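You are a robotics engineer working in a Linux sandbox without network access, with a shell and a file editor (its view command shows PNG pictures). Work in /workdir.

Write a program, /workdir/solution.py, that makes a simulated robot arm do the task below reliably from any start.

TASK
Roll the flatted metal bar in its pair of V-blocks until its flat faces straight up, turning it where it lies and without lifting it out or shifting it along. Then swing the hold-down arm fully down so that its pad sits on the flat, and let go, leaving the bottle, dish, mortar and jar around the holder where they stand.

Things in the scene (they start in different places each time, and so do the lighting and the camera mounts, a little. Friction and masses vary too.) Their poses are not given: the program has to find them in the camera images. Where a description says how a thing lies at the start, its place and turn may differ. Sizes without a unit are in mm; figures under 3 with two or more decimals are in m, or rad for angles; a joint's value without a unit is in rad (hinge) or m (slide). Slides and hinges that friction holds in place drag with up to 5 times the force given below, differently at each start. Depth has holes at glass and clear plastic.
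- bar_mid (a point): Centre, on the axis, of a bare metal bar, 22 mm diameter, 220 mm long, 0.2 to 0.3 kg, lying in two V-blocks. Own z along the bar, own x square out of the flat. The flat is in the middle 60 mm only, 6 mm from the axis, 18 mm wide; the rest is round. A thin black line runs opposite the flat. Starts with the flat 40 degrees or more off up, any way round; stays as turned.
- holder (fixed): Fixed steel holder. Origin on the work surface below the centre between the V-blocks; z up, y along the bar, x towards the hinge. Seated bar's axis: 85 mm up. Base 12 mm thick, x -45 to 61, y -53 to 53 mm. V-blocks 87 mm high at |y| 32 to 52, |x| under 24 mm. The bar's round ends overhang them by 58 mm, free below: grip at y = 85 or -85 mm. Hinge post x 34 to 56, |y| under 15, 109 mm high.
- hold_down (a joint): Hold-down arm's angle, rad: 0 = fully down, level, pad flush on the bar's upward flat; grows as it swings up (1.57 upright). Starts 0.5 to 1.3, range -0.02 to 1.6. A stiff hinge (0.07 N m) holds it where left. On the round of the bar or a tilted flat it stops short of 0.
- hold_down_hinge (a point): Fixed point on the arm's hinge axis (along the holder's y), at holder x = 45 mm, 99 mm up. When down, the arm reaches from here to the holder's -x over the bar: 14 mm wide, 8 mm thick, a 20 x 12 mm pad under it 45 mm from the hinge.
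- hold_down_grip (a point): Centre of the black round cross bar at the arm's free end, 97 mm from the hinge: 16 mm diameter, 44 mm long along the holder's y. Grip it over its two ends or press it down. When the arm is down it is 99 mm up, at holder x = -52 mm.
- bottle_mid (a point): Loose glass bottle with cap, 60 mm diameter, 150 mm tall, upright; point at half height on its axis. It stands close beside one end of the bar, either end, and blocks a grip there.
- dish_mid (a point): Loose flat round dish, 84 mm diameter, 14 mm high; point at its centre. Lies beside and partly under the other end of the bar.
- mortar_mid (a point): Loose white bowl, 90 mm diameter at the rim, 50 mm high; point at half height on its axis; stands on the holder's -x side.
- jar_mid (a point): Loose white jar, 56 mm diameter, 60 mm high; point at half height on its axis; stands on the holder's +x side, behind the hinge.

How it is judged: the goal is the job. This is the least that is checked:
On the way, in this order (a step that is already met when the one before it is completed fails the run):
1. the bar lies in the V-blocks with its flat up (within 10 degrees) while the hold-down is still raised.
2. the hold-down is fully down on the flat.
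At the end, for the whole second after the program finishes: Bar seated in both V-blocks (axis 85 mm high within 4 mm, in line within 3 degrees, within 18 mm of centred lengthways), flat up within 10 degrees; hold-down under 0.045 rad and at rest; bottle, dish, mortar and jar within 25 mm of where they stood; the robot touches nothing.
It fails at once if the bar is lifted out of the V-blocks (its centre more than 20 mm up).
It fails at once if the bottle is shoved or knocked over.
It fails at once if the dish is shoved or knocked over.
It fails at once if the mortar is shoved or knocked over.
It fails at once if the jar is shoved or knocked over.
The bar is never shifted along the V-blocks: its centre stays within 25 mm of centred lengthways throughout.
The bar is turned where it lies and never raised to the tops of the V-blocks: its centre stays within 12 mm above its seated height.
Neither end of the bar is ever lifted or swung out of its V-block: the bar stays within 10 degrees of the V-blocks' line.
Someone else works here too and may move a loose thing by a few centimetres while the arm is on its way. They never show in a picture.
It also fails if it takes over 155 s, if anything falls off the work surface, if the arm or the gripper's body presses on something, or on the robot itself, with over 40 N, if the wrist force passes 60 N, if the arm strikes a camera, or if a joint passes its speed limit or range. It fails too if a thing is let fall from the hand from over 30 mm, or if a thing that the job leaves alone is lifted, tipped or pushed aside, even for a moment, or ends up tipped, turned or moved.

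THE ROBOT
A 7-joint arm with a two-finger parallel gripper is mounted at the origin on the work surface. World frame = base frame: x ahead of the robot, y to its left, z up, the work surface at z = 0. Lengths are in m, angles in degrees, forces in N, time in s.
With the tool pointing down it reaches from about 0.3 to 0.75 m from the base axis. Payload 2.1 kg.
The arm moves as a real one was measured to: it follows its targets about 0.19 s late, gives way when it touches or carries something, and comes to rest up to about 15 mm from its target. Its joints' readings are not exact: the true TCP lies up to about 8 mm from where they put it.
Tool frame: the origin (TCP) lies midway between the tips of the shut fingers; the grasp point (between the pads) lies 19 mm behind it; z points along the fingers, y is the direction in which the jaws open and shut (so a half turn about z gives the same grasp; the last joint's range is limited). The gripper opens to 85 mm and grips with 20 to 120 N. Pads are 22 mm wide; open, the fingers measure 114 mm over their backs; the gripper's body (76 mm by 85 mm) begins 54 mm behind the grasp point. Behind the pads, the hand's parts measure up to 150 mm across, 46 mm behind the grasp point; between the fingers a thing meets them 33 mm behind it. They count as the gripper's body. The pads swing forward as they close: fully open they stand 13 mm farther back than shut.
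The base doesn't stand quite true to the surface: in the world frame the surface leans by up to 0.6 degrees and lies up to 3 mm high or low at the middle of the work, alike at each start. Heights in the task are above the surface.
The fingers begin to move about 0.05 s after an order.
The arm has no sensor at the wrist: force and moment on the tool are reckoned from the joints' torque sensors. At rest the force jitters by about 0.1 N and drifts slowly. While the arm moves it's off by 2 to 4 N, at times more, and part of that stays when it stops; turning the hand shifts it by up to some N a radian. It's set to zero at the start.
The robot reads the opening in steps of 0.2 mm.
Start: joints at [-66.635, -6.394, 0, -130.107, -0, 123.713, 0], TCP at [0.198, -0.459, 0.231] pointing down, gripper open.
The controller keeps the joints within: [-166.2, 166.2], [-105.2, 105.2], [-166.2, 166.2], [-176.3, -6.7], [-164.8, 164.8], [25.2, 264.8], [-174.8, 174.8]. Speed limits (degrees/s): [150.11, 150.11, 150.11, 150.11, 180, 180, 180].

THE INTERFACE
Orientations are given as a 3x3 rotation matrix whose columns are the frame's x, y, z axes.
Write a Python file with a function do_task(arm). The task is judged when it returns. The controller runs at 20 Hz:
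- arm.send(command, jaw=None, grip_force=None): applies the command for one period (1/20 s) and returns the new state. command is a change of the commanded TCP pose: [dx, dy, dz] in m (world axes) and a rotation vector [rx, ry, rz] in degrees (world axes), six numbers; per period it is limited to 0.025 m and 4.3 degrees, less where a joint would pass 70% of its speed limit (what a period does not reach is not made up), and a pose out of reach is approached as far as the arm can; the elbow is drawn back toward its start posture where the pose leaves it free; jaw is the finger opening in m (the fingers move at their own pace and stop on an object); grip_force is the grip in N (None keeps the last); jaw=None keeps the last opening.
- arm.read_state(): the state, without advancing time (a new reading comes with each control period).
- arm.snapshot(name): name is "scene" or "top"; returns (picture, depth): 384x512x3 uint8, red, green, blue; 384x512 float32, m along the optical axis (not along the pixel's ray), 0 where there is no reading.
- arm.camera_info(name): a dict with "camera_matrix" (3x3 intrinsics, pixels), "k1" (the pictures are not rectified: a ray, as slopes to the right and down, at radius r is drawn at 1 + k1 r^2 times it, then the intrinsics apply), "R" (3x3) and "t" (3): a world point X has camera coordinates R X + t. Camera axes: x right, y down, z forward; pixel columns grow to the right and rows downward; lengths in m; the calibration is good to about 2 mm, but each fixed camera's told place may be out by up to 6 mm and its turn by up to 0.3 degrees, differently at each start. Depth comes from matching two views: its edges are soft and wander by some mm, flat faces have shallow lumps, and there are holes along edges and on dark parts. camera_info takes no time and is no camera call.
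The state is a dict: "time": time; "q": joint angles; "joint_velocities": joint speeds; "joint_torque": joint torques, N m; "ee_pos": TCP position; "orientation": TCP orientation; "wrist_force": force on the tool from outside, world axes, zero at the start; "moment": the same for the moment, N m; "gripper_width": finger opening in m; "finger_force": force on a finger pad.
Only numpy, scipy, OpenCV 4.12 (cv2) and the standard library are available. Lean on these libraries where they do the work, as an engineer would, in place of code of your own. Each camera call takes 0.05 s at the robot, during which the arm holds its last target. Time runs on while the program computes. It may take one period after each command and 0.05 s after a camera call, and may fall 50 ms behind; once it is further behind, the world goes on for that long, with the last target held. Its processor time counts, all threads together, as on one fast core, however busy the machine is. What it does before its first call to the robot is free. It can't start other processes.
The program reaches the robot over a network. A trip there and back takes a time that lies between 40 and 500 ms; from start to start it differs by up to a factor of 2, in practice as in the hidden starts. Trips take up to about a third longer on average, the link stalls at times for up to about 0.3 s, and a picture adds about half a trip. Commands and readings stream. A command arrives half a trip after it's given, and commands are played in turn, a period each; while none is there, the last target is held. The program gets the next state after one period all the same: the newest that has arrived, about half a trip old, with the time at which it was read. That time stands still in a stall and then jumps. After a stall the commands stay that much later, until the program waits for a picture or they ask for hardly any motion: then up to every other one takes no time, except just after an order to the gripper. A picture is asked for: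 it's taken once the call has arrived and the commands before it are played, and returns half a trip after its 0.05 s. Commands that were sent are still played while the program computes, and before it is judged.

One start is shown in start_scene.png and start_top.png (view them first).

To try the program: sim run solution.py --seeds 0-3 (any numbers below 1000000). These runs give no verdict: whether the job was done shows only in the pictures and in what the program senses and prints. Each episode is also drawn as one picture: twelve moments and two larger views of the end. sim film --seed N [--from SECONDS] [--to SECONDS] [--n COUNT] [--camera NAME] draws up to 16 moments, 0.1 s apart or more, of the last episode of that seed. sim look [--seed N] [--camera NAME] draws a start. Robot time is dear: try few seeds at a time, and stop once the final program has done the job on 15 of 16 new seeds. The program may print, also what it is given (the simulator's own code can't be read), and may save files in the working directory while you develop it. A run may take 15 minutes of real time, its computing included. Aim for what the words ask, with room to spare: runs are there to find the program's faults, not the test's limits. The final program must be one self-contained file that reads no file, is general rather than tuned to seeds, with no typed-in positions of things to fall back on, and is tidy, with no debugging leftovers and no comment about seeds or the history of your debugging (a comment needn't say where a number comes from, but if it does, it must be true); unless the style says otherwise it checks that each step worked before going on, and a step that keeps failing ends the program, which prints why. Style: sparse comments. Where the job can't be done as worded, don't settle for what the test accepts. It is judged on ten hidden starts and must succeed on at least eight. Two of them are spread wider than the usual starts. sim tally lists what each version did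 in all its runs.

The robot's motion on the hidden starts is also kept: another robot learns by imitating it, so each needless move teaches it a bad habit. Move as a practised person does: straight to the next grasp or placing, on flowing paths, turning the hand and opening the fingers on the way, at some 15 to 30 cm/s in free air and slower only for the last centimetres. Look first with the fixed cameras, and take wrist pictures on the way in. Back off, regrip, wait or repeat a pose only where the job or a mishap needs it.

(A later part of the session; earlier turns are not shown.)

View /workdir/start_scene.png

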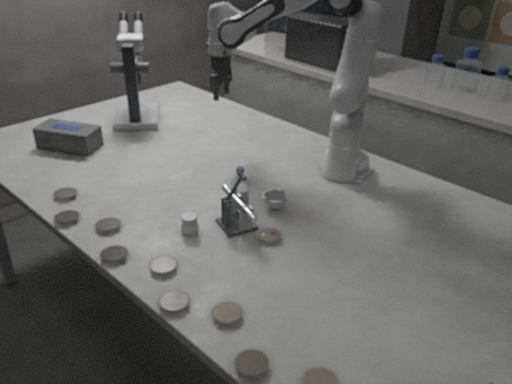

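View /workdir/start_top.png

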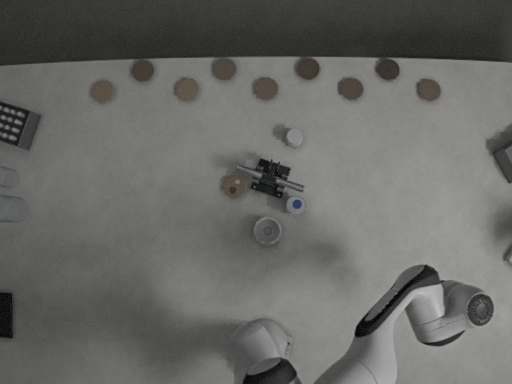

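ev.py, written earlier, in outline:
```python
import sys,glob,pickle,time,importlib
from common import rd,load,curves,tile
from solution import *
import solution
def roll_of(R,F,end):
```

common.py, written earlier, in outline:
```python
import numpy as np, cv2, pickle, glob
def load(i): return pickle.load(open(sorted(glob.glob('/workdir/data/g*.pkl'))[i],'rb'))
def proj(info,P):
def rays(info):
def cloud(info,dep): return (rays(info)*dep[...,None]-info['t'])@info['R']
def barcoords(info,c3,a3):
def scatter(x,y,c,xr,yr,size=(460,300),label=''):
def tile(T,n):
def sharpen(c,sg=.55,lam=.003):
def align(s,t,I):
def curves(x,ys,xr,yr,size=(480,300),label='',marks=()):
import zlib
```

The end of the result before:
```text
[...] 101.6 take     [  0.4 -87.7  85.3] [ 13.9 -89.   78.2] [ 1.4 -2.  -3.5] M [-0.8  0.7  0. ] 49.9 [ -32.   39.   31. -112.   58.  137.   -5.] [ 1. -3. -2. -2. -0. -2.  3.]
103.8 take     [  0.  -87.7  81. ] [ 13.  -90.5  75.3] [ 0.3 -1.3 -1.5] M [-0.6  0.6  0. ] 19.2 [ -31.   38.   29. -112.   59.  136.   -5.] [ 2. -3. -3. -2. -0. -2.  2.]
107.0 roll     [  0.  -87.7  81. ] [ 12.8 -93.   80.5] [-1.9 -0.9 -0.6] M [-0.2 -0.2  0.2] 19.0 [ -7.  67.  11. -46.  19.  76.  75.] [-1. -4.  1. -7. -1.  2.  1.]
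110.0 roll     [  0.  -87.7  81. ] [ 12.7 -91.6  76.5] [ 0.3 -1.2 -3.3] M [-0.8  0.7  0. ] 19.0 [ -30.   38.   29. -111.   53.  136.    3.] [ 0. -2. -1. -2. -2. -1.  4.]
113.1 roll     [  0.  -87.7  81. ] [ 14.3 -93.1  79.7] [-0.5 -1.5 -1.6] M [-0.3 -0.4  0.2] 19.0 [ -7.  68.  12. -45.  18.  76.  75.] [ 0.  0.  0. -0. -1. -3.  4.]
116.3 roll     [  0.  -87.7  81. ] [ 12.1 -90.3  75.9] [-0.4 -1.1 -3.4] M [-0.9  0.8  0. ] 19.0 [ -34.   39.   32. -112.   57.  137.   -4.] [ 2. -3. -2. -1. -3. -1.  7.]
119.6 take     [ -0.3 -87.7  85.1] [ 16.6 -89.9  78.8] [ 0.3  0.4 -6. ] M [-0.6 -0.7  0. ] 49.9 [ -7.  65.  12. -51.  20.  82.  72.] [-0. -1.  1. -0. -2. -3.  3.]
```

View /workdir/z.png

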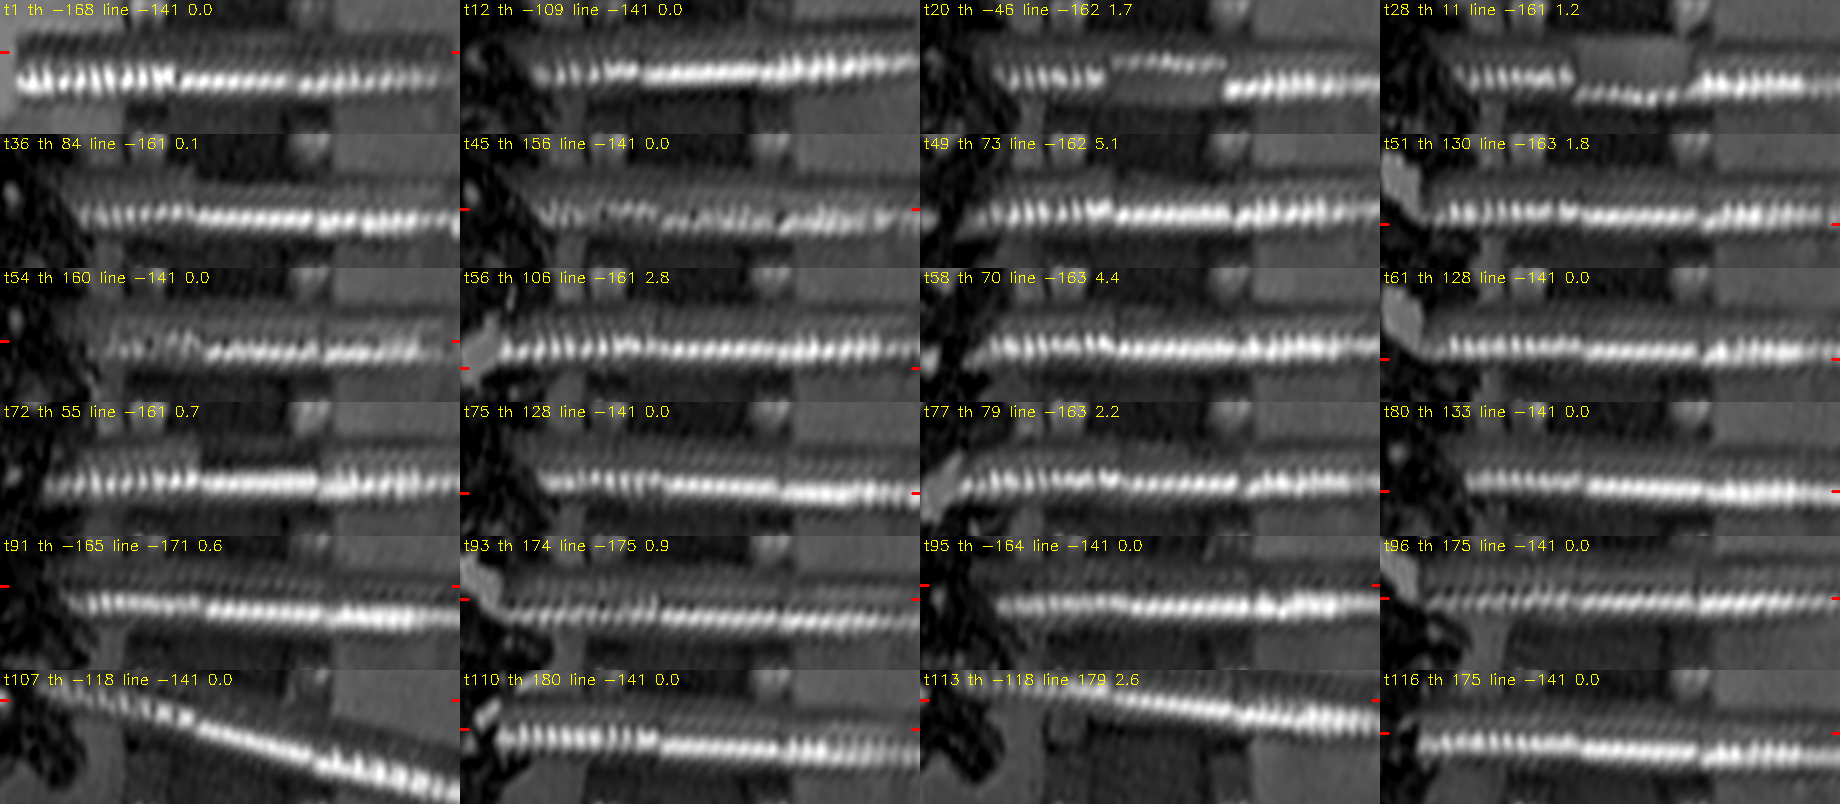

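```bash
cd /workdir && cat > s2.py <<'E'
from ev import *
from common import scatter,barcoords,sharpen
f=sys.argv[1]; idx=eval(sys.argv[2]); T=[]
for f,h,G,out in runs([f]):
    out=[o for o in out if o[4]['tag'] in('roll','start')]
    info=dict(R=G.camera.R,t=G.camera.t,camera_matrix=G.camera.K,k1=G.camera.k1); s,t=barcoords(info,h.world(BAR_Z*UP),h.frame[:,1])
    for i in idx:
        tot,held,l,fl,p=out[i]; g0=p['im'].mean(2); g=sharpen(g0); sh,sl=G.axis(sharpened(p['im']),held)
        m=(abs(t)<.018)&(s*h.end<.055)&(s*h.end>-.103); tt=(t-sh-sl*s)[m]*1e3; ss=s[m]*h.end
        col=[(255,0,0) if a<-.055 else (0,160,0) if a<-.032 else (0,0,255) if a<.032 else (0,0,0) for a in ss]
        T.append(np.vstack([scatter(tt,np.log(np.maximum(x[m],1)),col,(-16,16),(3,5.8),(470,260),'%d tot %.0f sh %.1f sl %.3f'%(i,tot,sh*1e3,sl)) for x in (g0,g)]))
cv2.imwrite('z.png',tile(T,4))
E
python s2.py data/f_576_694.z "[0,4,5,6,8,16,17,19]"; cat t6.py | head -40
```

View /workdir/z.png

```text
from ds import *; from ln import *
import sys
np.set_printoptions(suppress=True,linewidth=200,precision=1)
for f in sys.argv[1:]:
  for q in seqs(f):
    d=rd(f); P=d['pics']
    s,t=bar_pixels(q['cam'],q['o'],q['F']); phi=np.degrees(view_angle(q['cam'],q['o'],q['F'])); print(q['name'],phi,q['q']); end=q['end']
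    for p,pp in zip(q['pics'],P):
        g=sharpened(p['im']); k=abs(TT)<.0095
        b=max((n[k].max(),TT[k][n[k].argmax()],sl) for sl in np.arange(-.03,.031,.003) for n in [notch(g,s,t-sl*(s-.042*end*p['held']),end)])
        a=np.degrees(np.arcsin(b[1]/.011))+phi; r=roll_of(p['st']['orientation'],q['F'],end); e=(pp['c']-d['o'])@d['F']*1e3-[0,87*end,85]
        print('%-8s %d %4.0f r%4.0f'%(p['tag'],p['held'],p['turn'],r),e,'jaw %.1f'%(e[0]*np.cos(np.radians(r))-e[2]*np.sin(np.radians(r))),'line %.2f t %.1f sl %.1f  a-turn %.0f'%(b[0],b[1]*1e3,b[2]*100,(a-p['turn']+180)%360-180) if b[0]>.13 else '')
```

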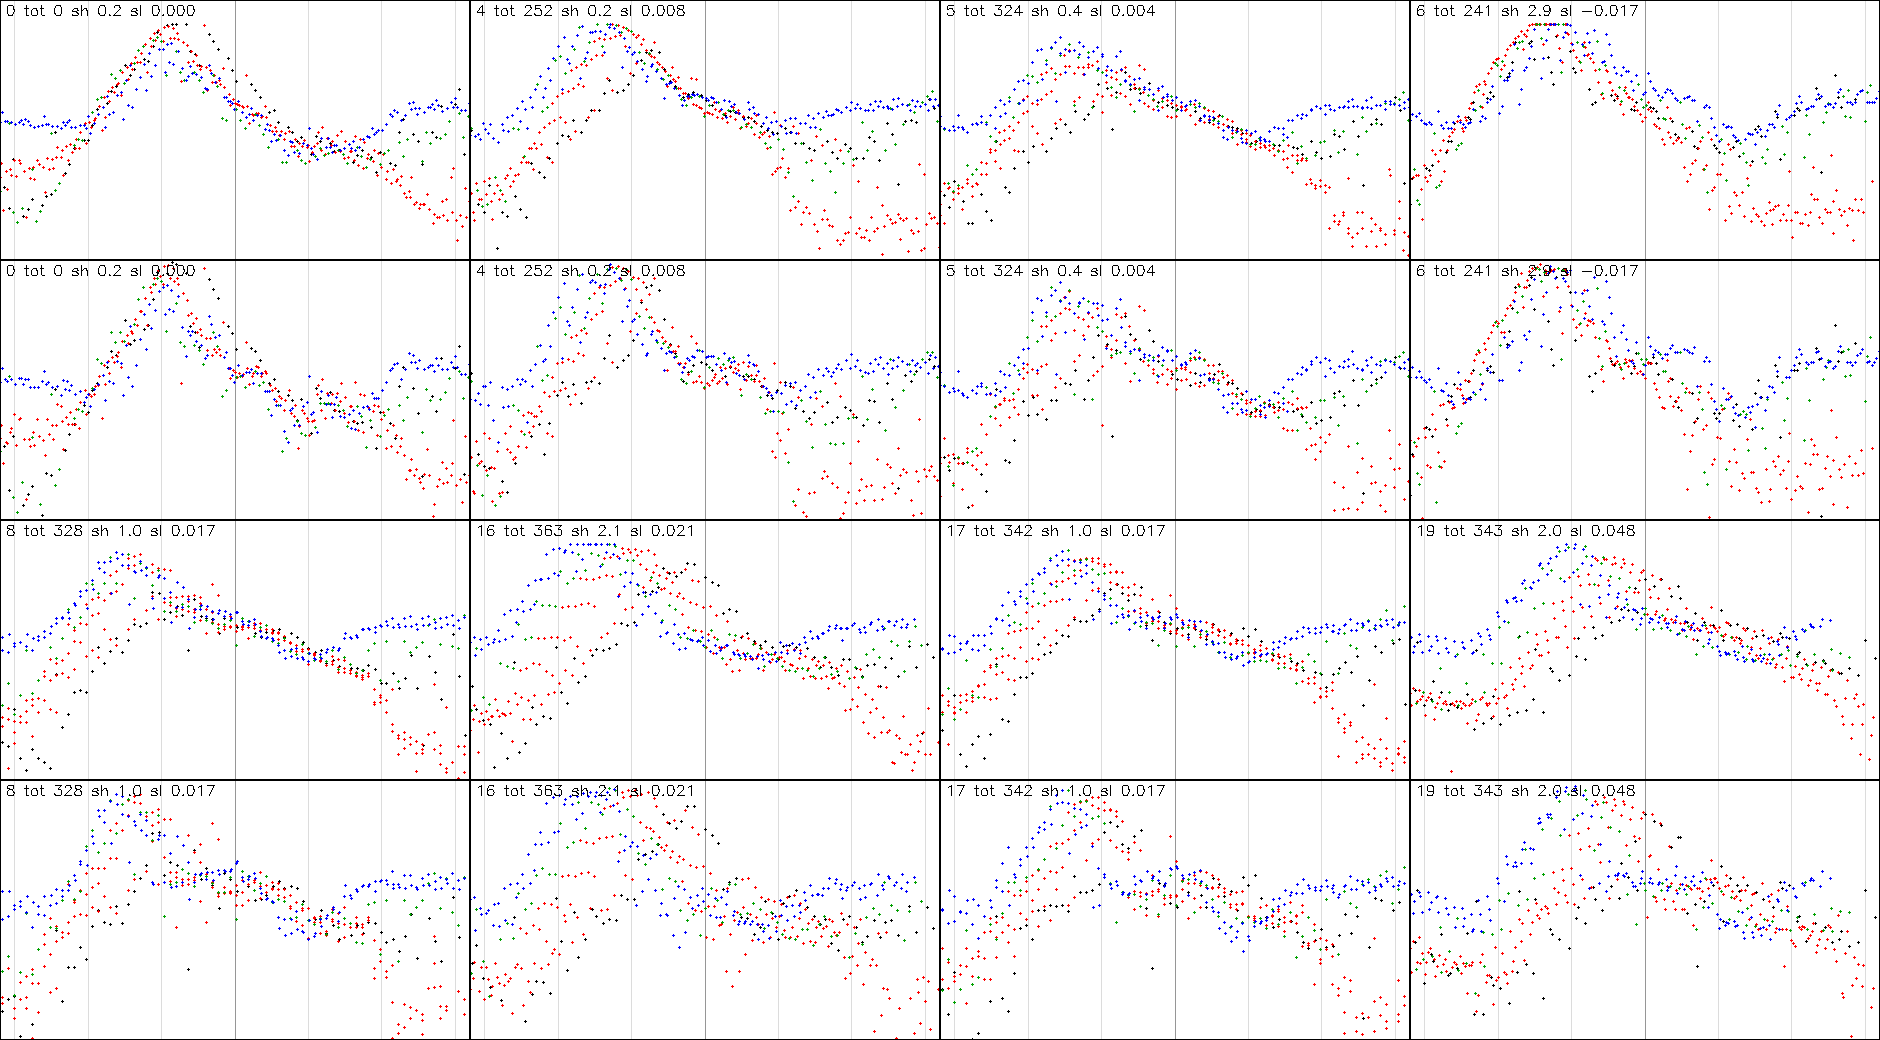

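```bash
cd /workdir && cat > s3.py <<'E'
from ev import *
from common import barcoords
f=sys.argv[1]; th0=float(sys.argv[2]); T=[]
for f,h,G,out in runs([f]):
    info=dict(R=G.camera.R,t=G.camera.t,camera_matrix=G.camera.K,k1=G.camera.k1); s,t=barcoords(info,h.world(BAR_Z*UP),h.frame[:,1])
    ref=np.log(out[0][4]['im'].mean(2,dtype=np.float32)+10)
    for tot,held,l,fl,p in out[1:int(sys.argv[3])]:
        g=np.log(p['im'].mean(2,dtype=np.float32)+10)-ref; S=np.arange(-115,115,.5)*1e-3; Tt=np.arange(-20,20,.3)*1e-3
        P=h.world(Tt[::-1,None,None]*radial(G.view+90)+S[None,:,None]*[0,1,0]+BAR_Z*UP)
        st=G.camera.sample(g,P); o=cv2.cvtColor(np.clip(128+st*300,0,255).astype(np.uint8),cv2.COLOR_GRAY2BGR)
        th=wrap(th0+tot); off=wrap(th+180-G.view)
        if abs(off)<80: y=int((20-11.3*np.sin(np.radians(off)))/.3); cv2.line(o,(0,y),(8,y),(0,0,255),2);cv2.line(o,(452,y),(460,y),(0,0,255),2)
        cv2.putText(o,'t%.0f %s th %.0f'%(p['st']['time'],'held' if held else 'free',th),(3,14),0,.5,(0,255,255)); T.append(o)
cv2.imwrite('z.png',tile(T,4))
E
python s3.py data/f_576_694.z -168 33
```

View /workdir/z.png

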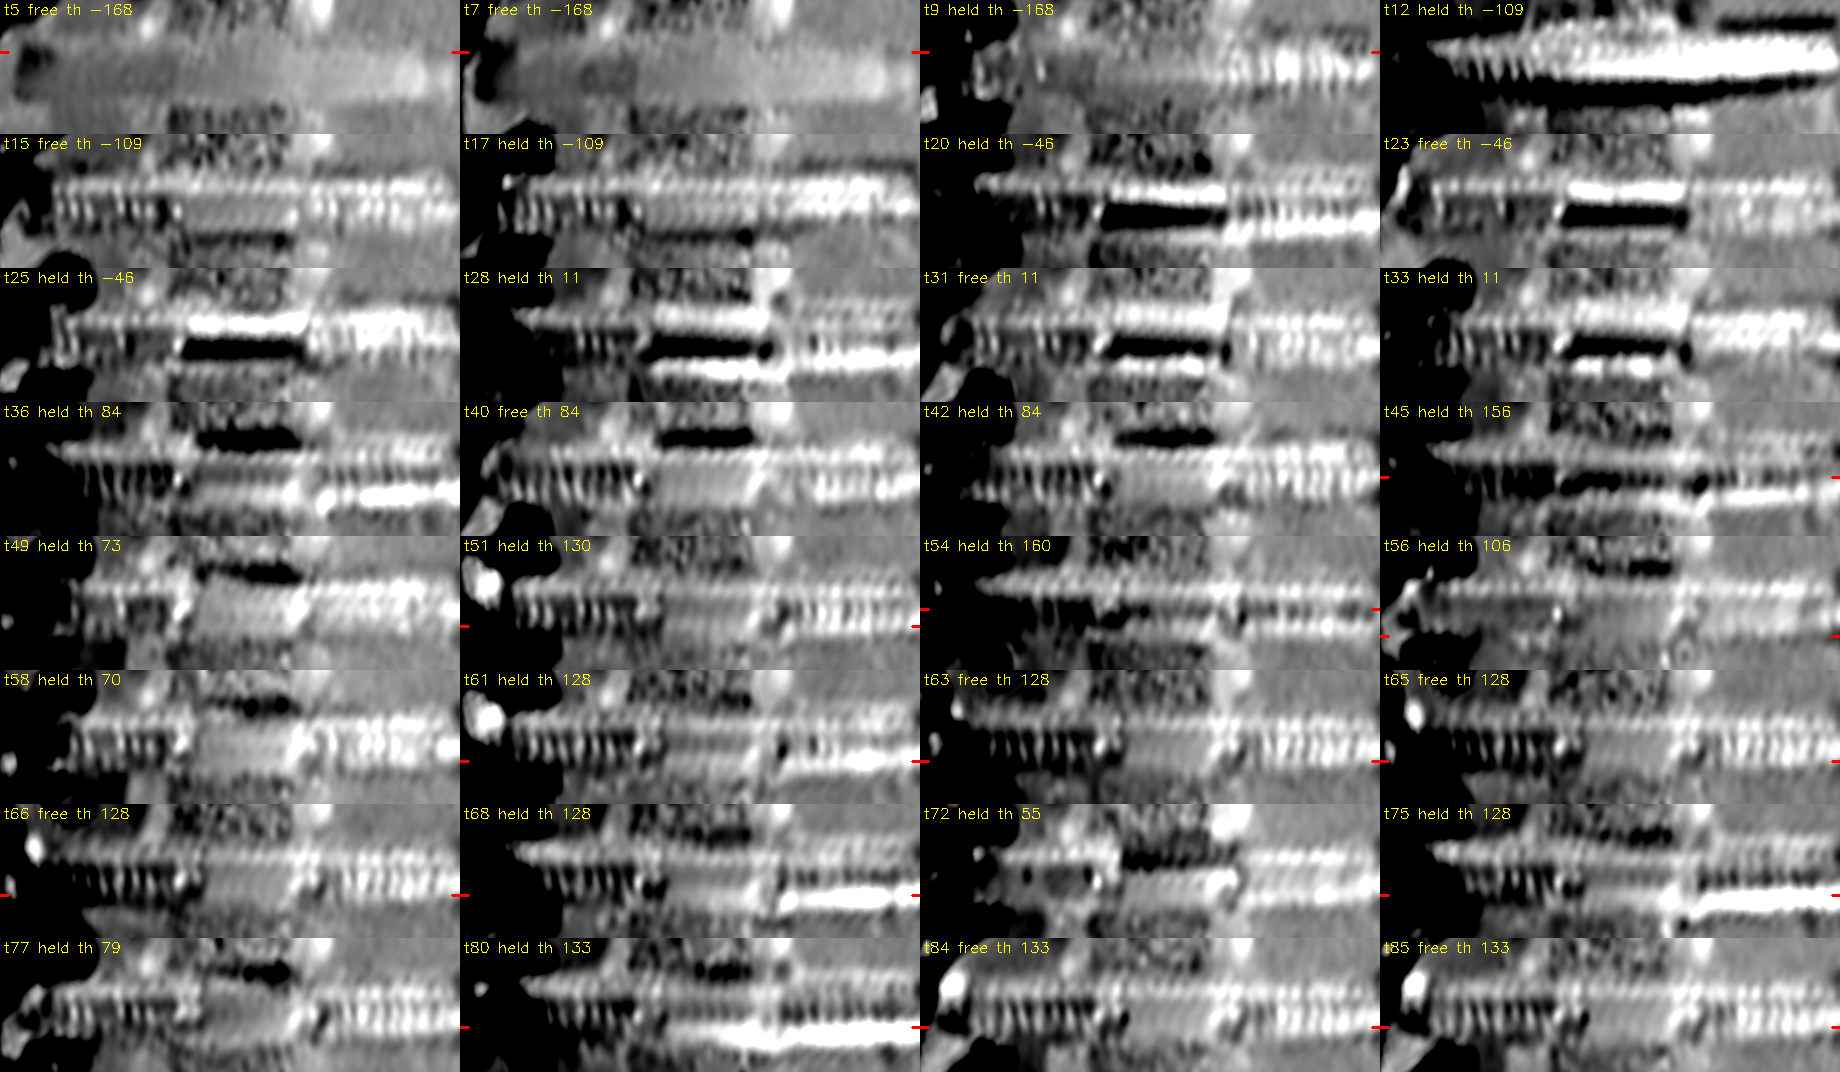

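```bash
cd /workdir && cat > rg.py <<'E'
from ev import *
S,Tt=np.arange(-104,105,2)*1e-3,np.arange(-40,41)*.0004
def strip(G,g,shift=0,slope=0):
    t=(Tt+shift+slope*S[:,None])[...,None]
    return G.camera.sample(g,G.holder.world(t*radial(G.view+90)+S[:,None,None]*[0,1,0]+BAR_Z*UP))
def segs(G):
    e=S*G.holder.end+0
    return [(e>a)&(e<b) for a,b in ((-.103,-.08),(-.08,-.056),(-.051,-.034),(.034,.051))]
def register(G,ref,g):
    """per-segment best shift, then a line through them"""
    a,b=strip(G,ref),strip(G,g); sh=np.arange(-45,46)*1e-4; k=abs(Tt)<.0125; C=[]
    for m in segs(G):
        pa,pb=(ndimage.gaussian_filter1d(np.log(np.maximum(x[m].mean(0),0)+10),2,order=1) for x in (a,b))
        r=np.array([np.interp(Tt[k]+d,Tt,pb) for d in sh])-pa[k]
        C.append(np.log((r**2).mean(1)+.1*(pa[k]**2).mean()))
    sm=[S[m].mean() for m in segs(G)]; slopes=np.arange(-20,21)*.002
    tot=sum(np.interp(sh[:,None]+slopes*s,sh,c) for s,c in zip(sm,C)); i,j=np.unravel_index(tot.argmin(),tot.shape)
    return sh[i],slopes[j]
if __name__=='__main__':
  T=[]; th0=float(sys.argv[2])
  for f,h,G,out in runs([sys.argv[1]]):
    ref=sharpened(out[0][4]['im']); s0=G.axis(ref,False)[0]; A=strip(G,ref,s0)
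    for tot,held,l,fl,p in [o for o in out if o[4]['tag']=='roll'][:20]:
        g=sharpened(p['im']); sh,sl=register(G,ref,g); B=strip(G,g,s0+sh,sl); lg=lambda x:np.log(np.maximum(x,0)+10)
        th=wrap(th0+tot); mk=[11.3*np.sin(np.radians(o)) for o in (wrap(th+180-G.view),) if abs(o)<90]
        T.append(curves(Tt*1e3,[lg(B[m].mean(0))-lg(A[m].mean(0)) for m in segs(G)],(-16,16),(-.7,.7),(380,200),'th %.0f sh %.1f sl %.3f old %.1f'%(th,sh*1e3,sl,(G.axis(g,held)[0]-s0)*1e3),mk))
  cv2.imwrite('z.png',tile(T,5))
E
python rg.py data/f_576_694.z -168
```

View /workdir/z.png

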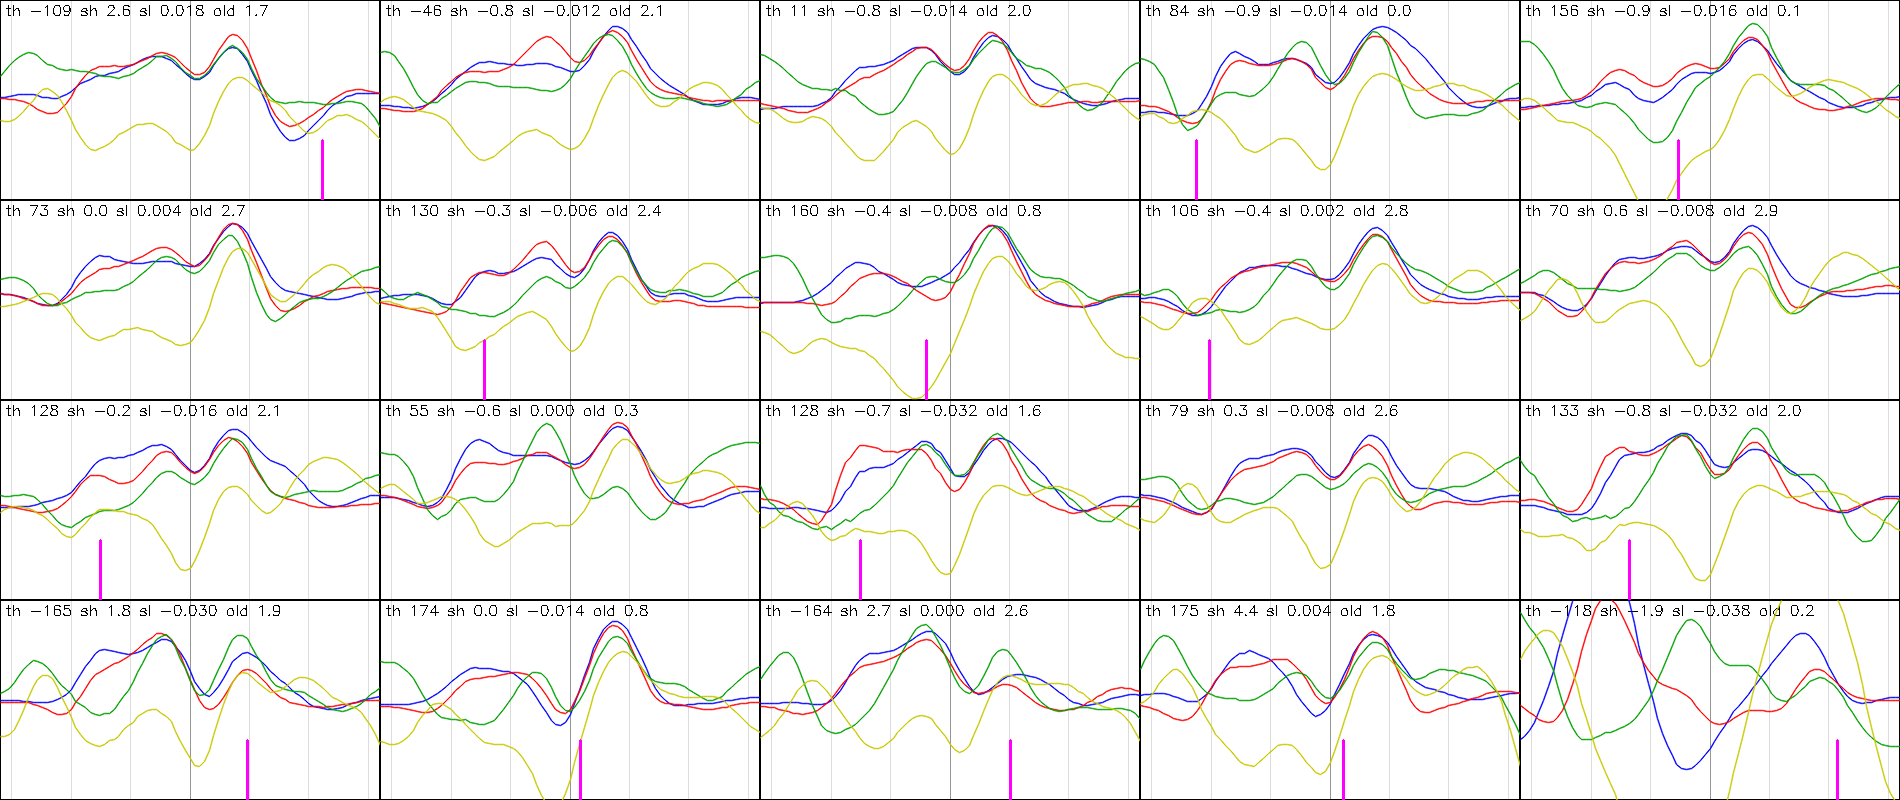

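```bash
cd /workdir && cat > mk.py <<'E'
from rg import *
import pickle
files=sorted(glob.glob('data/e[3-7]*.z')+glob.glob('data/f_*.z'))+['data/s2_583.pkl']; DS={}
for f,h,G,out in runs(files):
    ref=sharpened(out[0][4]['im']); s0=G.axis(ref,False)[0]; R=[]; 
    for i,(tot,held,l,fl,p) in enumerate(out):
        if i and not held or p.get('tag')=='clamp': continue
        g=sharpened(p['im']); sh,sl=register(G,ref,g) if i else (0,0)
        dep=p['dep'].astype(np.float32) if p['dep'] is not None else np.zeros((384,512),np.float32)
        shown=~ndimage.binary_dilation((dep>0)&(G.camera.cloud(dep)[...,2]>.22),iterations=2)
        l2=G.line(g,s0+sh,sl,False,shown&(1>0)) if not held else G.line(g,s0+sh,sl,True,shown)
        R.append(dict(tot=tot,tag=p.get('tag'),held=held,old=l,l=l2,fl=G.flat(g,s0+sh,sl),st=strip(G,g,s0+sh,sl),raw=strip(G,p['im'].mean(2,dtype=np.float32),s0+sh,sl),vis=strip(G,shown.astype(np.float32),s0+sh,sl),sh=sh,sl=sl,dsh=G.axis(g,held)[0]-s0-sh))
    DS[f]=dict(R=R,view=G.view,end=h.end,lever=h.lever,s0=s0,clear=G.clear,slid=G.slid)
    print(f,len(R),'s0 %.1f'%(s0*1e3),'dsh %.2f %.2f'%(np.mean([r['dsh'] for r in R])*1e3,np.std([r['dsh'] for r in R])*1e3),'occl',sum(r['vis'][S*h.end<.05].min()<.5 for r in R))
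    for k in('old','l'): print('   ',k,' '.join('%d(%.0f)'%(wrap(ANGLES[r[k].argmax()]-r['tot']),r[k].max()) for r in R if r[k].max()>1.5))
pickle.dump(DS,open('ds.pkl','wb'))
E
python mk.py
```

```text
data/e3_445.z 25 s0 0.1 dsh 0.07 0.23 occl 0
    old 124(5) 117(9) 116(13) 119(10) 114(10) 122(4) 130(6)
    l 120(3) 119(9) 117(13) 122(10) 116(10) 122(4) 126(4)
data/e3_532.z 1 s0 -0.0 dsh 0.00 0.00 occl 0
    old 
    l 
data/e4_583.z 36 s0 0.0 dsh 0.32 0.37 occl 0
    old 174(10) -179(7) 172(10) 171(9) 175(10) 177(9) 169(7) 167(10) 174(9) 169(10) 174(8) 163(7) 169(10) 178(7) 171(9) 173(12) 167(11) 174(11) 166(11) 173(12) 166(10) 173(11) 172(10) 172(10) 167(8) 171(10) 169(9) 174(10) 177(9) 165(8) 168(9) 168(10) 169(9) 151(10) 150(9) 151(9)
    l 174(10) 177(7) 173(10) 172(9) 175(10) 176(9) 172(7) 171(10) 175(9) 172(10) 174(8) 167(7) 171(10) 177(7) 173(9) 175(12) 171(11) 175(11) 170(11) 173(12) 170(10) 174(11) 173(10) 173(10) 171(8) 173(10) 171(9) 174(10) 175(9) 169(8) 172(9) 171(10) 172(9) 152(10) 151(9) 152(9)
data/e5_445_583.z 29 s0 0.1 dsh 0.20 0.36 occl 0
    old 119(8) 112(12) 111(17) 111(7) 111(4) 130(4) 121(13) 121(13) 120(13) 119(10)
    l 114(7) 115(12) 112(17) 120(2) 114(3) 126(13) 121(13) 127(6) 121(9)
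data/e5_533_549.z 13 s0 -0.0 dsh -0.04 0.22 occl 0
    old -84(4) -81(9) -68(4) -67(10) -65(8) -66(10) -53(2)
    l -83(4) -82(9) -68(4) -69(10) -66(8) -64(9)
data/e5_589_516.z 29 s0 -0.0 dsh -0.11 0.19 occl 0
    old 66(3) 64(12) 59(16) 58(16) 61(11) 61(13) 57(5) 54(2) 57(15)
    l 61(3) 62(11) 59(16) 58(16) 58(11) 61(13) 58(5) 39(2) 57(15)
data/e6_445_583.z 27 s0 0.1 dsh 0.14 0.41 occl 0
    old 111(13) 112(10) 111(10) 118(13) 120(13) 113(2) 115(5) 120(9) 117(9) 113(6) 122(13) 125(11) 127(10) 124(11) 129(13) 132(12) 133(9)
    l 115(13) 116(10) 114(8) 120(13) 120(13) 119(4) 120(9) 118(10) 118(4) 122(13) 125(11) 126(10) 124(11) 125(13) 128(12) 130(9)
data/e6_589_516.z 27 s0 -0.0 dsh 0.10 0.31 occl 0
    old 60(16) 60(8) 60(4) 57(3) 57(10) 58(10) 57(2) 58(2) 57(16) 59(11) 57(3) 53(3) 55(10) 54(11) 53(15) 55(8) 52(10) 53(10) 53(16)
    l 59(15) 59(8) 62(4) 61(3) 57(10) 57(10) 60(2) 60(2) 56(16) 57(11) 59(3) 56(3) 54(10) 53(10) 53(15) 54(8) 52(10) 52(10) 52(16)
data/e7_589_516.z 31 s0 -0.0 dsh -0.26 0.19 occl 0
    old 58(17) 60(11) 58(15) 56(10) 52(16) 53(10) 31(2) 38(2) 49(10)
    l 56(17) 58(11) 54(15) 55(10) 52(16) 50(10) 32(2) 35(3) 145(2) 47(10)
data/f_445_527.z 9 s0 0.1 dsh 0.16 0.26 occl 0
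    old 117(13)
    l 122(11)
data/f_481_498.z 6 s0 -0.0 dsh 0.12 0.15 occl 0
    old 43(9)
    l 42(9)
data/f_547_531.z 7 s0 0.0 dsh -0.04 0.40 occl 0
    old -157(8)
    l -152(8)
data/f_576_694.z 32 s0 0.2 dsh 1.60 1.61 occl 0
    old 140(4) 76(2) 75(2) 22(2) -52(2) -43(5) -100(2) -75(3) -40(4) -49(2) 129(3)
    l 173(3) 126(3)
data/f_577_533.z 6 s0 0.1 dsh 0.40 0.24 occl 2
    old 85(12)
    l 90(12)
data/f_584_436.z 5 s0 0.0 dsh 0.16 0.13 occl 0
    old 174(10) 173(13)
    l 174(10) 174(13)
data/s2_583.pkl 23 s0 0.0 dsh 0.23 0.24 occl 0
    old 174(10) 172(13) 174(12) 174(11) 138(7) 129(6) 125(9)
    l 174(10) 173(13) 174(12) 174(11) 142(7) 130(4) 125(9)
```

```bash
cd /workdir && cat > df.py <<'E'
from rg import *
import pickle
DS=pickle.load(open('ds.pkl','rb'))
TRUE={'e3_445':119,'e4_583':173,'e5_445':115,'e5_533':-82,'e5_589':59,'e6_445':117,'e6_589':58,'e7_589':55,'f_445':122,'f_481':42,'f_547':-152,'f_576':-171,'f_577':90,'f_584':174,'s2_583':174}
def truth(f): return next((v for k,v in TRUE.items() if k in f),None)
K=abs(Tt)<.0121; TK=Tt[K]
def prof(r,end,key='st',SEG=((-.103,-.056),(-.051,-.034),(.034,.051))):
    e=S*end; return np.array([np.log(np.maximum(r[key][(e>a)&(e<b)].mean(0),0)+10)[K] for a,b in SEG])
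if __name__=='__main__':
  T=[]
  for f,d in DS.items():
    th0=truth(f)
    if th0 is None: continue
    R=d['R'][:16]; P=np.array([prof(r,d['end']) for r in R]); off=wrap(th0+np.array([r['tot'] for r in R])+180-d['view'])
    no=abs(off)>75
    if no.sum()<2: continue
    B=P[no].mean(0); ys=[(p-B)[:2].mean(0) for p in P]
    sel=[i for i in range(len(R)) if abs(off[i])<65][:6]
    T.append(np.vstack([curves(TK*1e3,[ys[i] for i in sel],(-12,12),(-.6,.3),(380,170),f[5:],[11.3*np.sin(np.radians(off[i])) for i in sel]),curves(TK*1e3,[ys[i] for i in np.where(no)[0][:6]],(-12,12),(-.3,.3),(380,110))]))
  cv2.imwrite('z.png',tile(T,5))
E
python df.py
```

View /workdir/z.png

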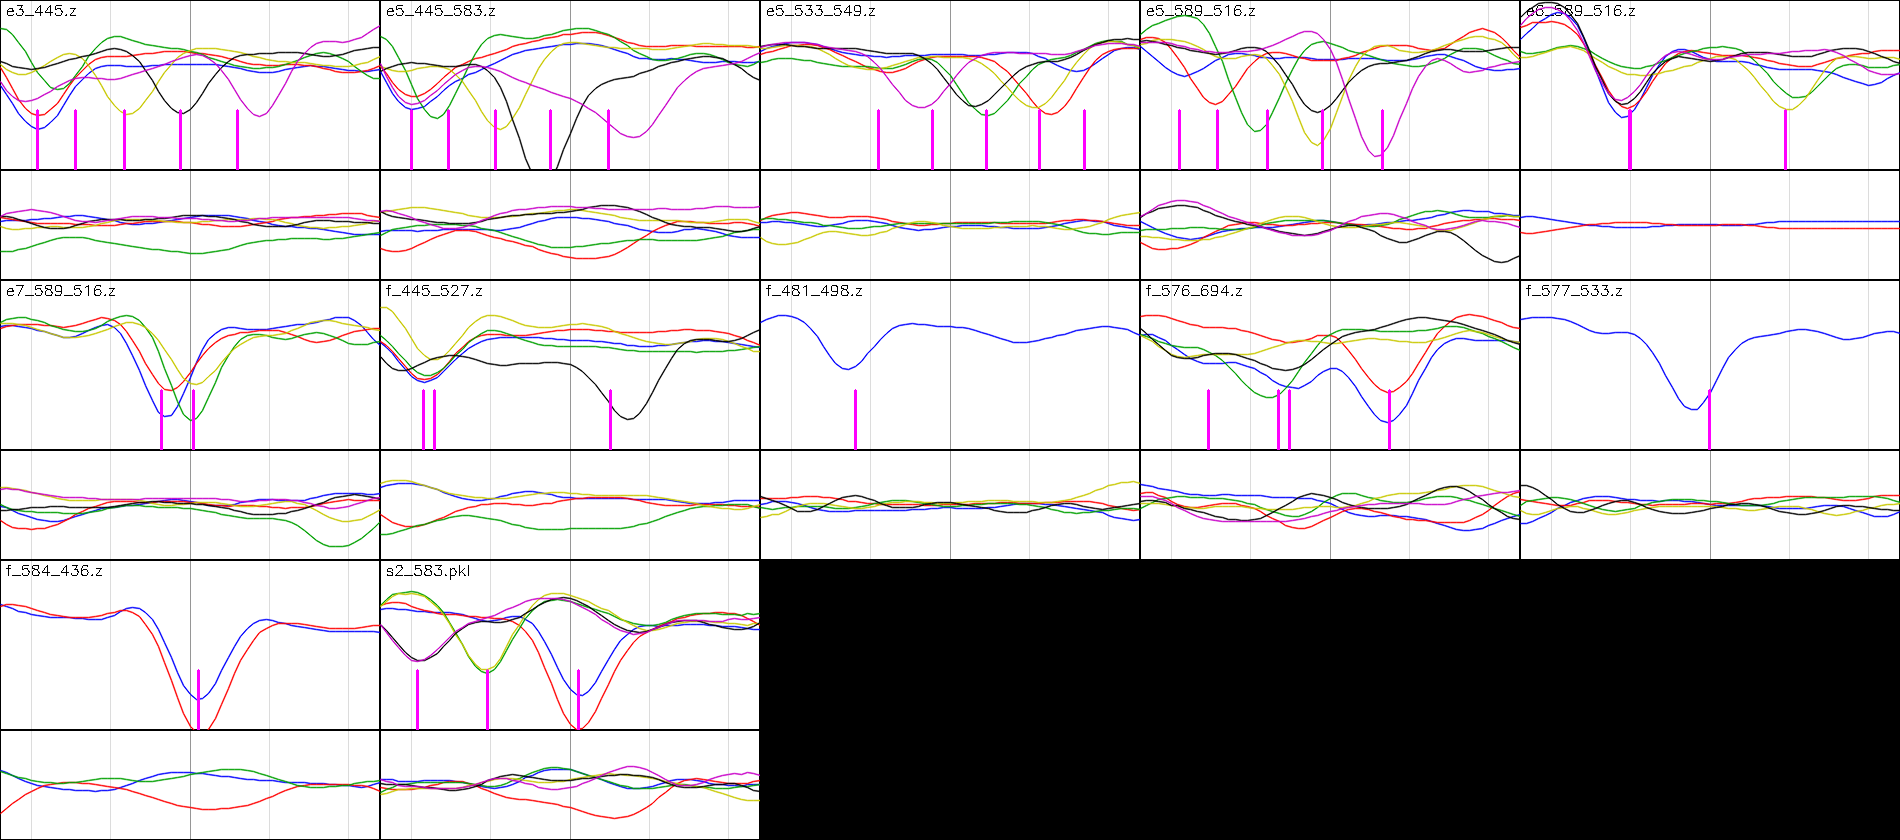

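```bash
cd /workdir && cat > df2.py <<'E'
from df import *
def se(t,l): return np.exp(-.5*((t[:,None]-t)/l)**2)
C=.2**2+.07**2*se(TK,.005)+.04**2*se(TK,.0016)+.02**2*np.eye(len(TK)); Ci=np.linalg.inv(C)
def dip(theta,view,d):
    off=wrap(theta+180-view)[...,None]
    return -np.interp(abs(off),[30,60,85],[.33,.22,0])*np.exp(-.5*((TK-d-.0113*np.sin(np.radians(off)))/.0014)**2)
def rows(r,end):
    e=S*end; use=(e>-.103)&(e<.051)&(abs(e)>.033)&(abs(abs(e)-.053)>.002)
    x=np.log(np.maximum(r['st'][use][:,K],0)+10); x[r['vis'][use][:,K].min(1)<.9]=np.nan; return x
def llr(R,end,view):
    X=[rows(r,end) for r in R]; D=np.nanmean(X[-1]-np.nanmean(X[:-1],0),0); back=np.array([r['tot']-R[-1]['tot'] for r in R[:-1]]); out=[]
    ds=np.linspace(-.0008,.0008,9)
    for d in ds:
        m=dip(ANGLES,view,d)-dip(ANGLES+back[:,None],view,d).mean(0); w=m@Ci/(1+1/len(back)); z,q=w@D,(w*m).sum(1); s2=.3**2
        out.append(.5*((z+1/s2)**2/(q+1/s2)-1/s2-np.log(1+q*s2)))
    w=np.exp(-.5*(ds/.0004)**2); return special.logsumexp(out,axis=0,b=w[:,None]/w.sum())
if __name__=='__main__':
  import warnings; warnings.simplefilter('ignore')
  for f,d in DS.items():
    th0=truth(f)
    if th0 is None: continue
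    R=d['R'][1:23]; print(f); o=[]
    for i in range(1,len(R)):
        j=max(k for k in range(-1,i) if k<0 or abs(R[k]['tot']-R[i]['tot'])>15)
        if j<0: continue
        l=llr([R[j],R[i]],d['end'],d['view']); th=th0+R[i]['tot']; err=wrap(ANGLES-th); near=abs(err)<14
        offs=[abs(wrap(th0+R[k]['tot']+180-d['view'])) for k in(j,i)]
        o.append('%3d:%+3d(%4.1f|%4.1f)'%(min(offs),err[near][l[near].argmax()],l[near].max(),l[abs(err)>20].max()))
    print('  ',' '.join(o))
E
python df2.py
```

```text
data/e3_445.z
    39: -4( 3.8| 0.3)  21: +0(27.2| 1.5)   3: +0(36.7| 2.0)   3: +1(22.4| 2.2)  15: +3(14.7| 2.4)  15: +5(23.5| 1.5)  33: +6( 8.3| 0.0)  53: +8( 1.0| 0.0)  71: +9( 0.1| 0.0)  90:-12( 0.2|-0.0) 109:-13(-0.0| 0.1) 109:-13(-0.0| 0.0) 127:-13(-0.0|-0.0) 146:-13(-0.0| 0.0) 165:-13(-0.0| 0.0) 157:-13(-0.0| 0.1) 139:-13(-0.0| 0.1) 139:-13(-0.0|-0.0) 119:-13(-0.0| 0.1) 101:-13(-0.0| 1.3)  82:-13(-0.0| 0.1)
data/e4_583.z
   
data/e5_445_583.z
    42: -5(12.1| 1.1)  24: +0(33.6| 2.3)   6: -1(57.4| 7.4)   6: -3(31.6| 7.7)  12: +6( 6.9| 1.2)  31: +0( 2.5|-0.0)  31: +2( 4.0|-0.0)  49: +1( 0.2| 0.0)  69: +2( 0.5| 0.0)  87: -4( 0.0| 0.1) 105:-13(-0.0| 0.0) 124:-13(-0.0| 0.0) 143:-13(-0.0|-0.0) 143:-13(-0.0| 0.0) 161:-13(-0.0| 0.3) 160:-13(-0.0| 0.0) 142:-13(-0.0|-0.0) 123:-13(-0.0| 0.2) 104:-13(-0.0| 0.2)  86:-13(-0.0| 0.0)  86:-13(-0.0| 0.2)
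data/e5_533_549.z
    85: +0(-0.0|-0.0)  67:+13(-0.0| 0.0)  48: -1( 1.3|-0.0)  30: +0( 5.8| 0.1)  11: +0(14.6| 0.1)  11:+11(-0.7| 0.0)   5:+13(17.4|12.6)   5:+13(23.8|16.8)  23:+13(16.5|13.7)  42:+13( 6.4| 4.0)  60:+13( 1.4| 0.4)
data/e5_589_516.z
    93:+10( 0.0| 0.0)  75:-13(-0.0| 0.1)  57: -1( 5.5| 0.4)  39: +0(21.9| 2.4)  20: -2(53.4|10.2)   2: -2(88.5|16.2)   2: -1(50.6|11.9)   2: +0(42.5| 3.1)  16: +0(29.2| 4.3)  35: +0( 2.7| 0.0)  53: -1(-2.3|-0.0)  72:+12(-0.0|-0.0)  91:-13( 0.9| 2.1)  91:-13( 0.9| 1.7) 108:-13(-0.0| 0.0) 128:-13(-0.0| 0.0) 146:-13(-0.0| 0.0) 165:-13(-0.0| 0.0) 157:-13(-0.0|-0.0) 139:-13(-0.0| 0.0) 139:-13(-0.0| 0.1)
data/e6_445_583.z
    16: +0(12.8|-0.0)  16: +0(10.1|-0.0)  16: +0( 9.5| 3.3)  16: +1( 8.8| 1.6)  16: +4(14.5| 2.7)  16: +4(15.1| 2.5)  16: +4(12.9| 2.3)  16: +4(11.6| 1.5)  16: +2( 7.1| 1.2)  16: +1( 6.3| 0.9)  16: +2( 6.4| 1.0)  16: +2( 7.4| 0.8)  16: +5(16.7| 1.4)  16: +8(14.5| 2.4)  16: +8(16.7| 2.2)  16: +8(10.7| 0.1)  15: +8( 5.2| 0.0)  15: +7( 7.5| 0.0)  15: +6( 7.4| 1.4)  15: +6(13.2|-0.0)  15: +7(19.3| 1.7)
data/e6_589_516.z
    26: -1(25.6| 3.7)  26: -1( 9.4| 0.7)  24: +1( 4.4| 0.3)  24: +0( 7.3| 0.3)  24: +0( 6.6| 1.5)  24: -1( 6.3| 1.5)  25: -1( 5.9| 1.6)  25: -1( 4.8| 1.1)  25: -2( 9.6| 5.8)  25: -1( 4.0| 0.8)  25: -1( 5.3| 0.3)  25: -3( 8.0| 0.8)  24: -5( 9.6| 1.9)  24: -6( 6.6| 2.1)  24: -6( 8.1| 1.6)  24: -6( 6.5| 2.5)  23: -6(12.8| 5.3)  23: -5( 5.8| 0.9)  23: -6( 7.8| 0.3)  23: -6( 9.1| 0.5)  23: -7( 8.7| 1.4)
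data/e7_589_516.z
     9: +1(32.2| 5.7)   9: +3( 7.3| 0.0)   9: +3( 8.1| 0.5)   9: +2( 6.6|-0.0)  83: -4( 0.1| 0.2)  83: -2( 0.1| 0.0)  91:+13( 0.8| 0.5)  91:+12( 0.3| 0.0)   1: -1(20.8| 5.5)   1: +0( 6.6| 0.8)   1: +0( 8.4| 1.8)   1: +0( 8.3| 3.0)  90: +9( 0.2|-0.0)  90:+12( 0.4|-0.0)  84: +0(-0.0| 0.3)  84: -6( 0.1|-0.0)   7: -3(34.2| 8.6)   7: -4( 8.0| 1.2)   7: -3( 9.0| 1.4)   7: -3( 9.7| 1.6)  54: -7( 0.3| 0.0)
data/f_445_527.z
    55: +0( 4.5| 0.5)  49: -3( 4.5| 0.7)  49: -2( 9.1| 1.7)  13: +3(13.5| 3.5)  13: +6( 9.2| 2.7)  13: +5( 4.8| 1.7)  83: +2( 0.0| 0.4)
data/f_481_498.z
    31: -2( 5.9| 0.2)  31: -1( 5.9| 0.1)  31: -1( 5.6| 0.0) 106:-13(-0.0| 0.1)
data/f_547_531.z
    34: -2( 4.5| 1.0)   3: -1( 2.5|-0.0)   3: +0( 3.9|-0.0)   3: +0( 5.1| 0.5)  72:-11( 0.0| 1.1)
data/f_576_694.z
    19: +0( 9.4| 1.0)  19: +0( 9.9| 0.3)  78: +7(-0.0| 0.0)  78: +7(-0.0| 0.0) 140:-13(-0.0| 0.0) 140:-13(-0.0| 0.1)  89:+13( 1.3| 1.0)  89:+13( 1.5| 1.6)  16: -4( 5.5| 2.2)  16: -7( 3.8| 0.5)  42:-13(-0.2| 0.1)  13: +0( 3.4|-0.0)  13: -2( 2.4|-0.0)  66:-13(-0.3| 1.8)  45:-13(-2.6| 0.0)  45:-13(-0.5| 4.6)  45:-12( 3.8| 2.7)  44:-13( 1.9| 1.6)  44:-13(-2.5| 1.5)  39:-13(-3.6| 0.8)  39:-13(-3.8| 0.2)
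data/f_577_533.z
     0: -5(12.7| 0.0)   0: -5(14.1| 1.4)   0: -5(13.9| 1.5)  90:+13( 1.2| 1.2)
data/f_584_436.z
     2: +0(23.5| 4.4)   2: +0(17.1| 3.7)  86: +4( 0.1|-0.0)
data/s2_583.pkl
     2: +0(38.3| 4.0)   2: +0(38.1| 2.9)  27: +0(19.8| 0.1)  27: +1(20.2| 0.0)  58: +0( 4.0| 0.5)  58: +0( 4.1| 0.5)  88: +7( 0.0|-0.0)  88:-13(-0.0| 0.0) 117:-13(-0.0| 0.0) 117:-13(-0.0|-0.0) 148:-13(-0.0| 0.1) 148:-13(-0.0| 0.1) 151:-13(-0.0|-0.0) 151:-13(-0.0| 0.0) 120:-13(-0.0| 0.4) 120:-13(-0.0| 0.3)  90: -4(-0.0|-0.0)  90: -4(-0.0| 0.0)  61:+13(-1.3| 8.4)  61:+12( 1.5| 1.9)  30:+13( 3.0| 7.7)
```

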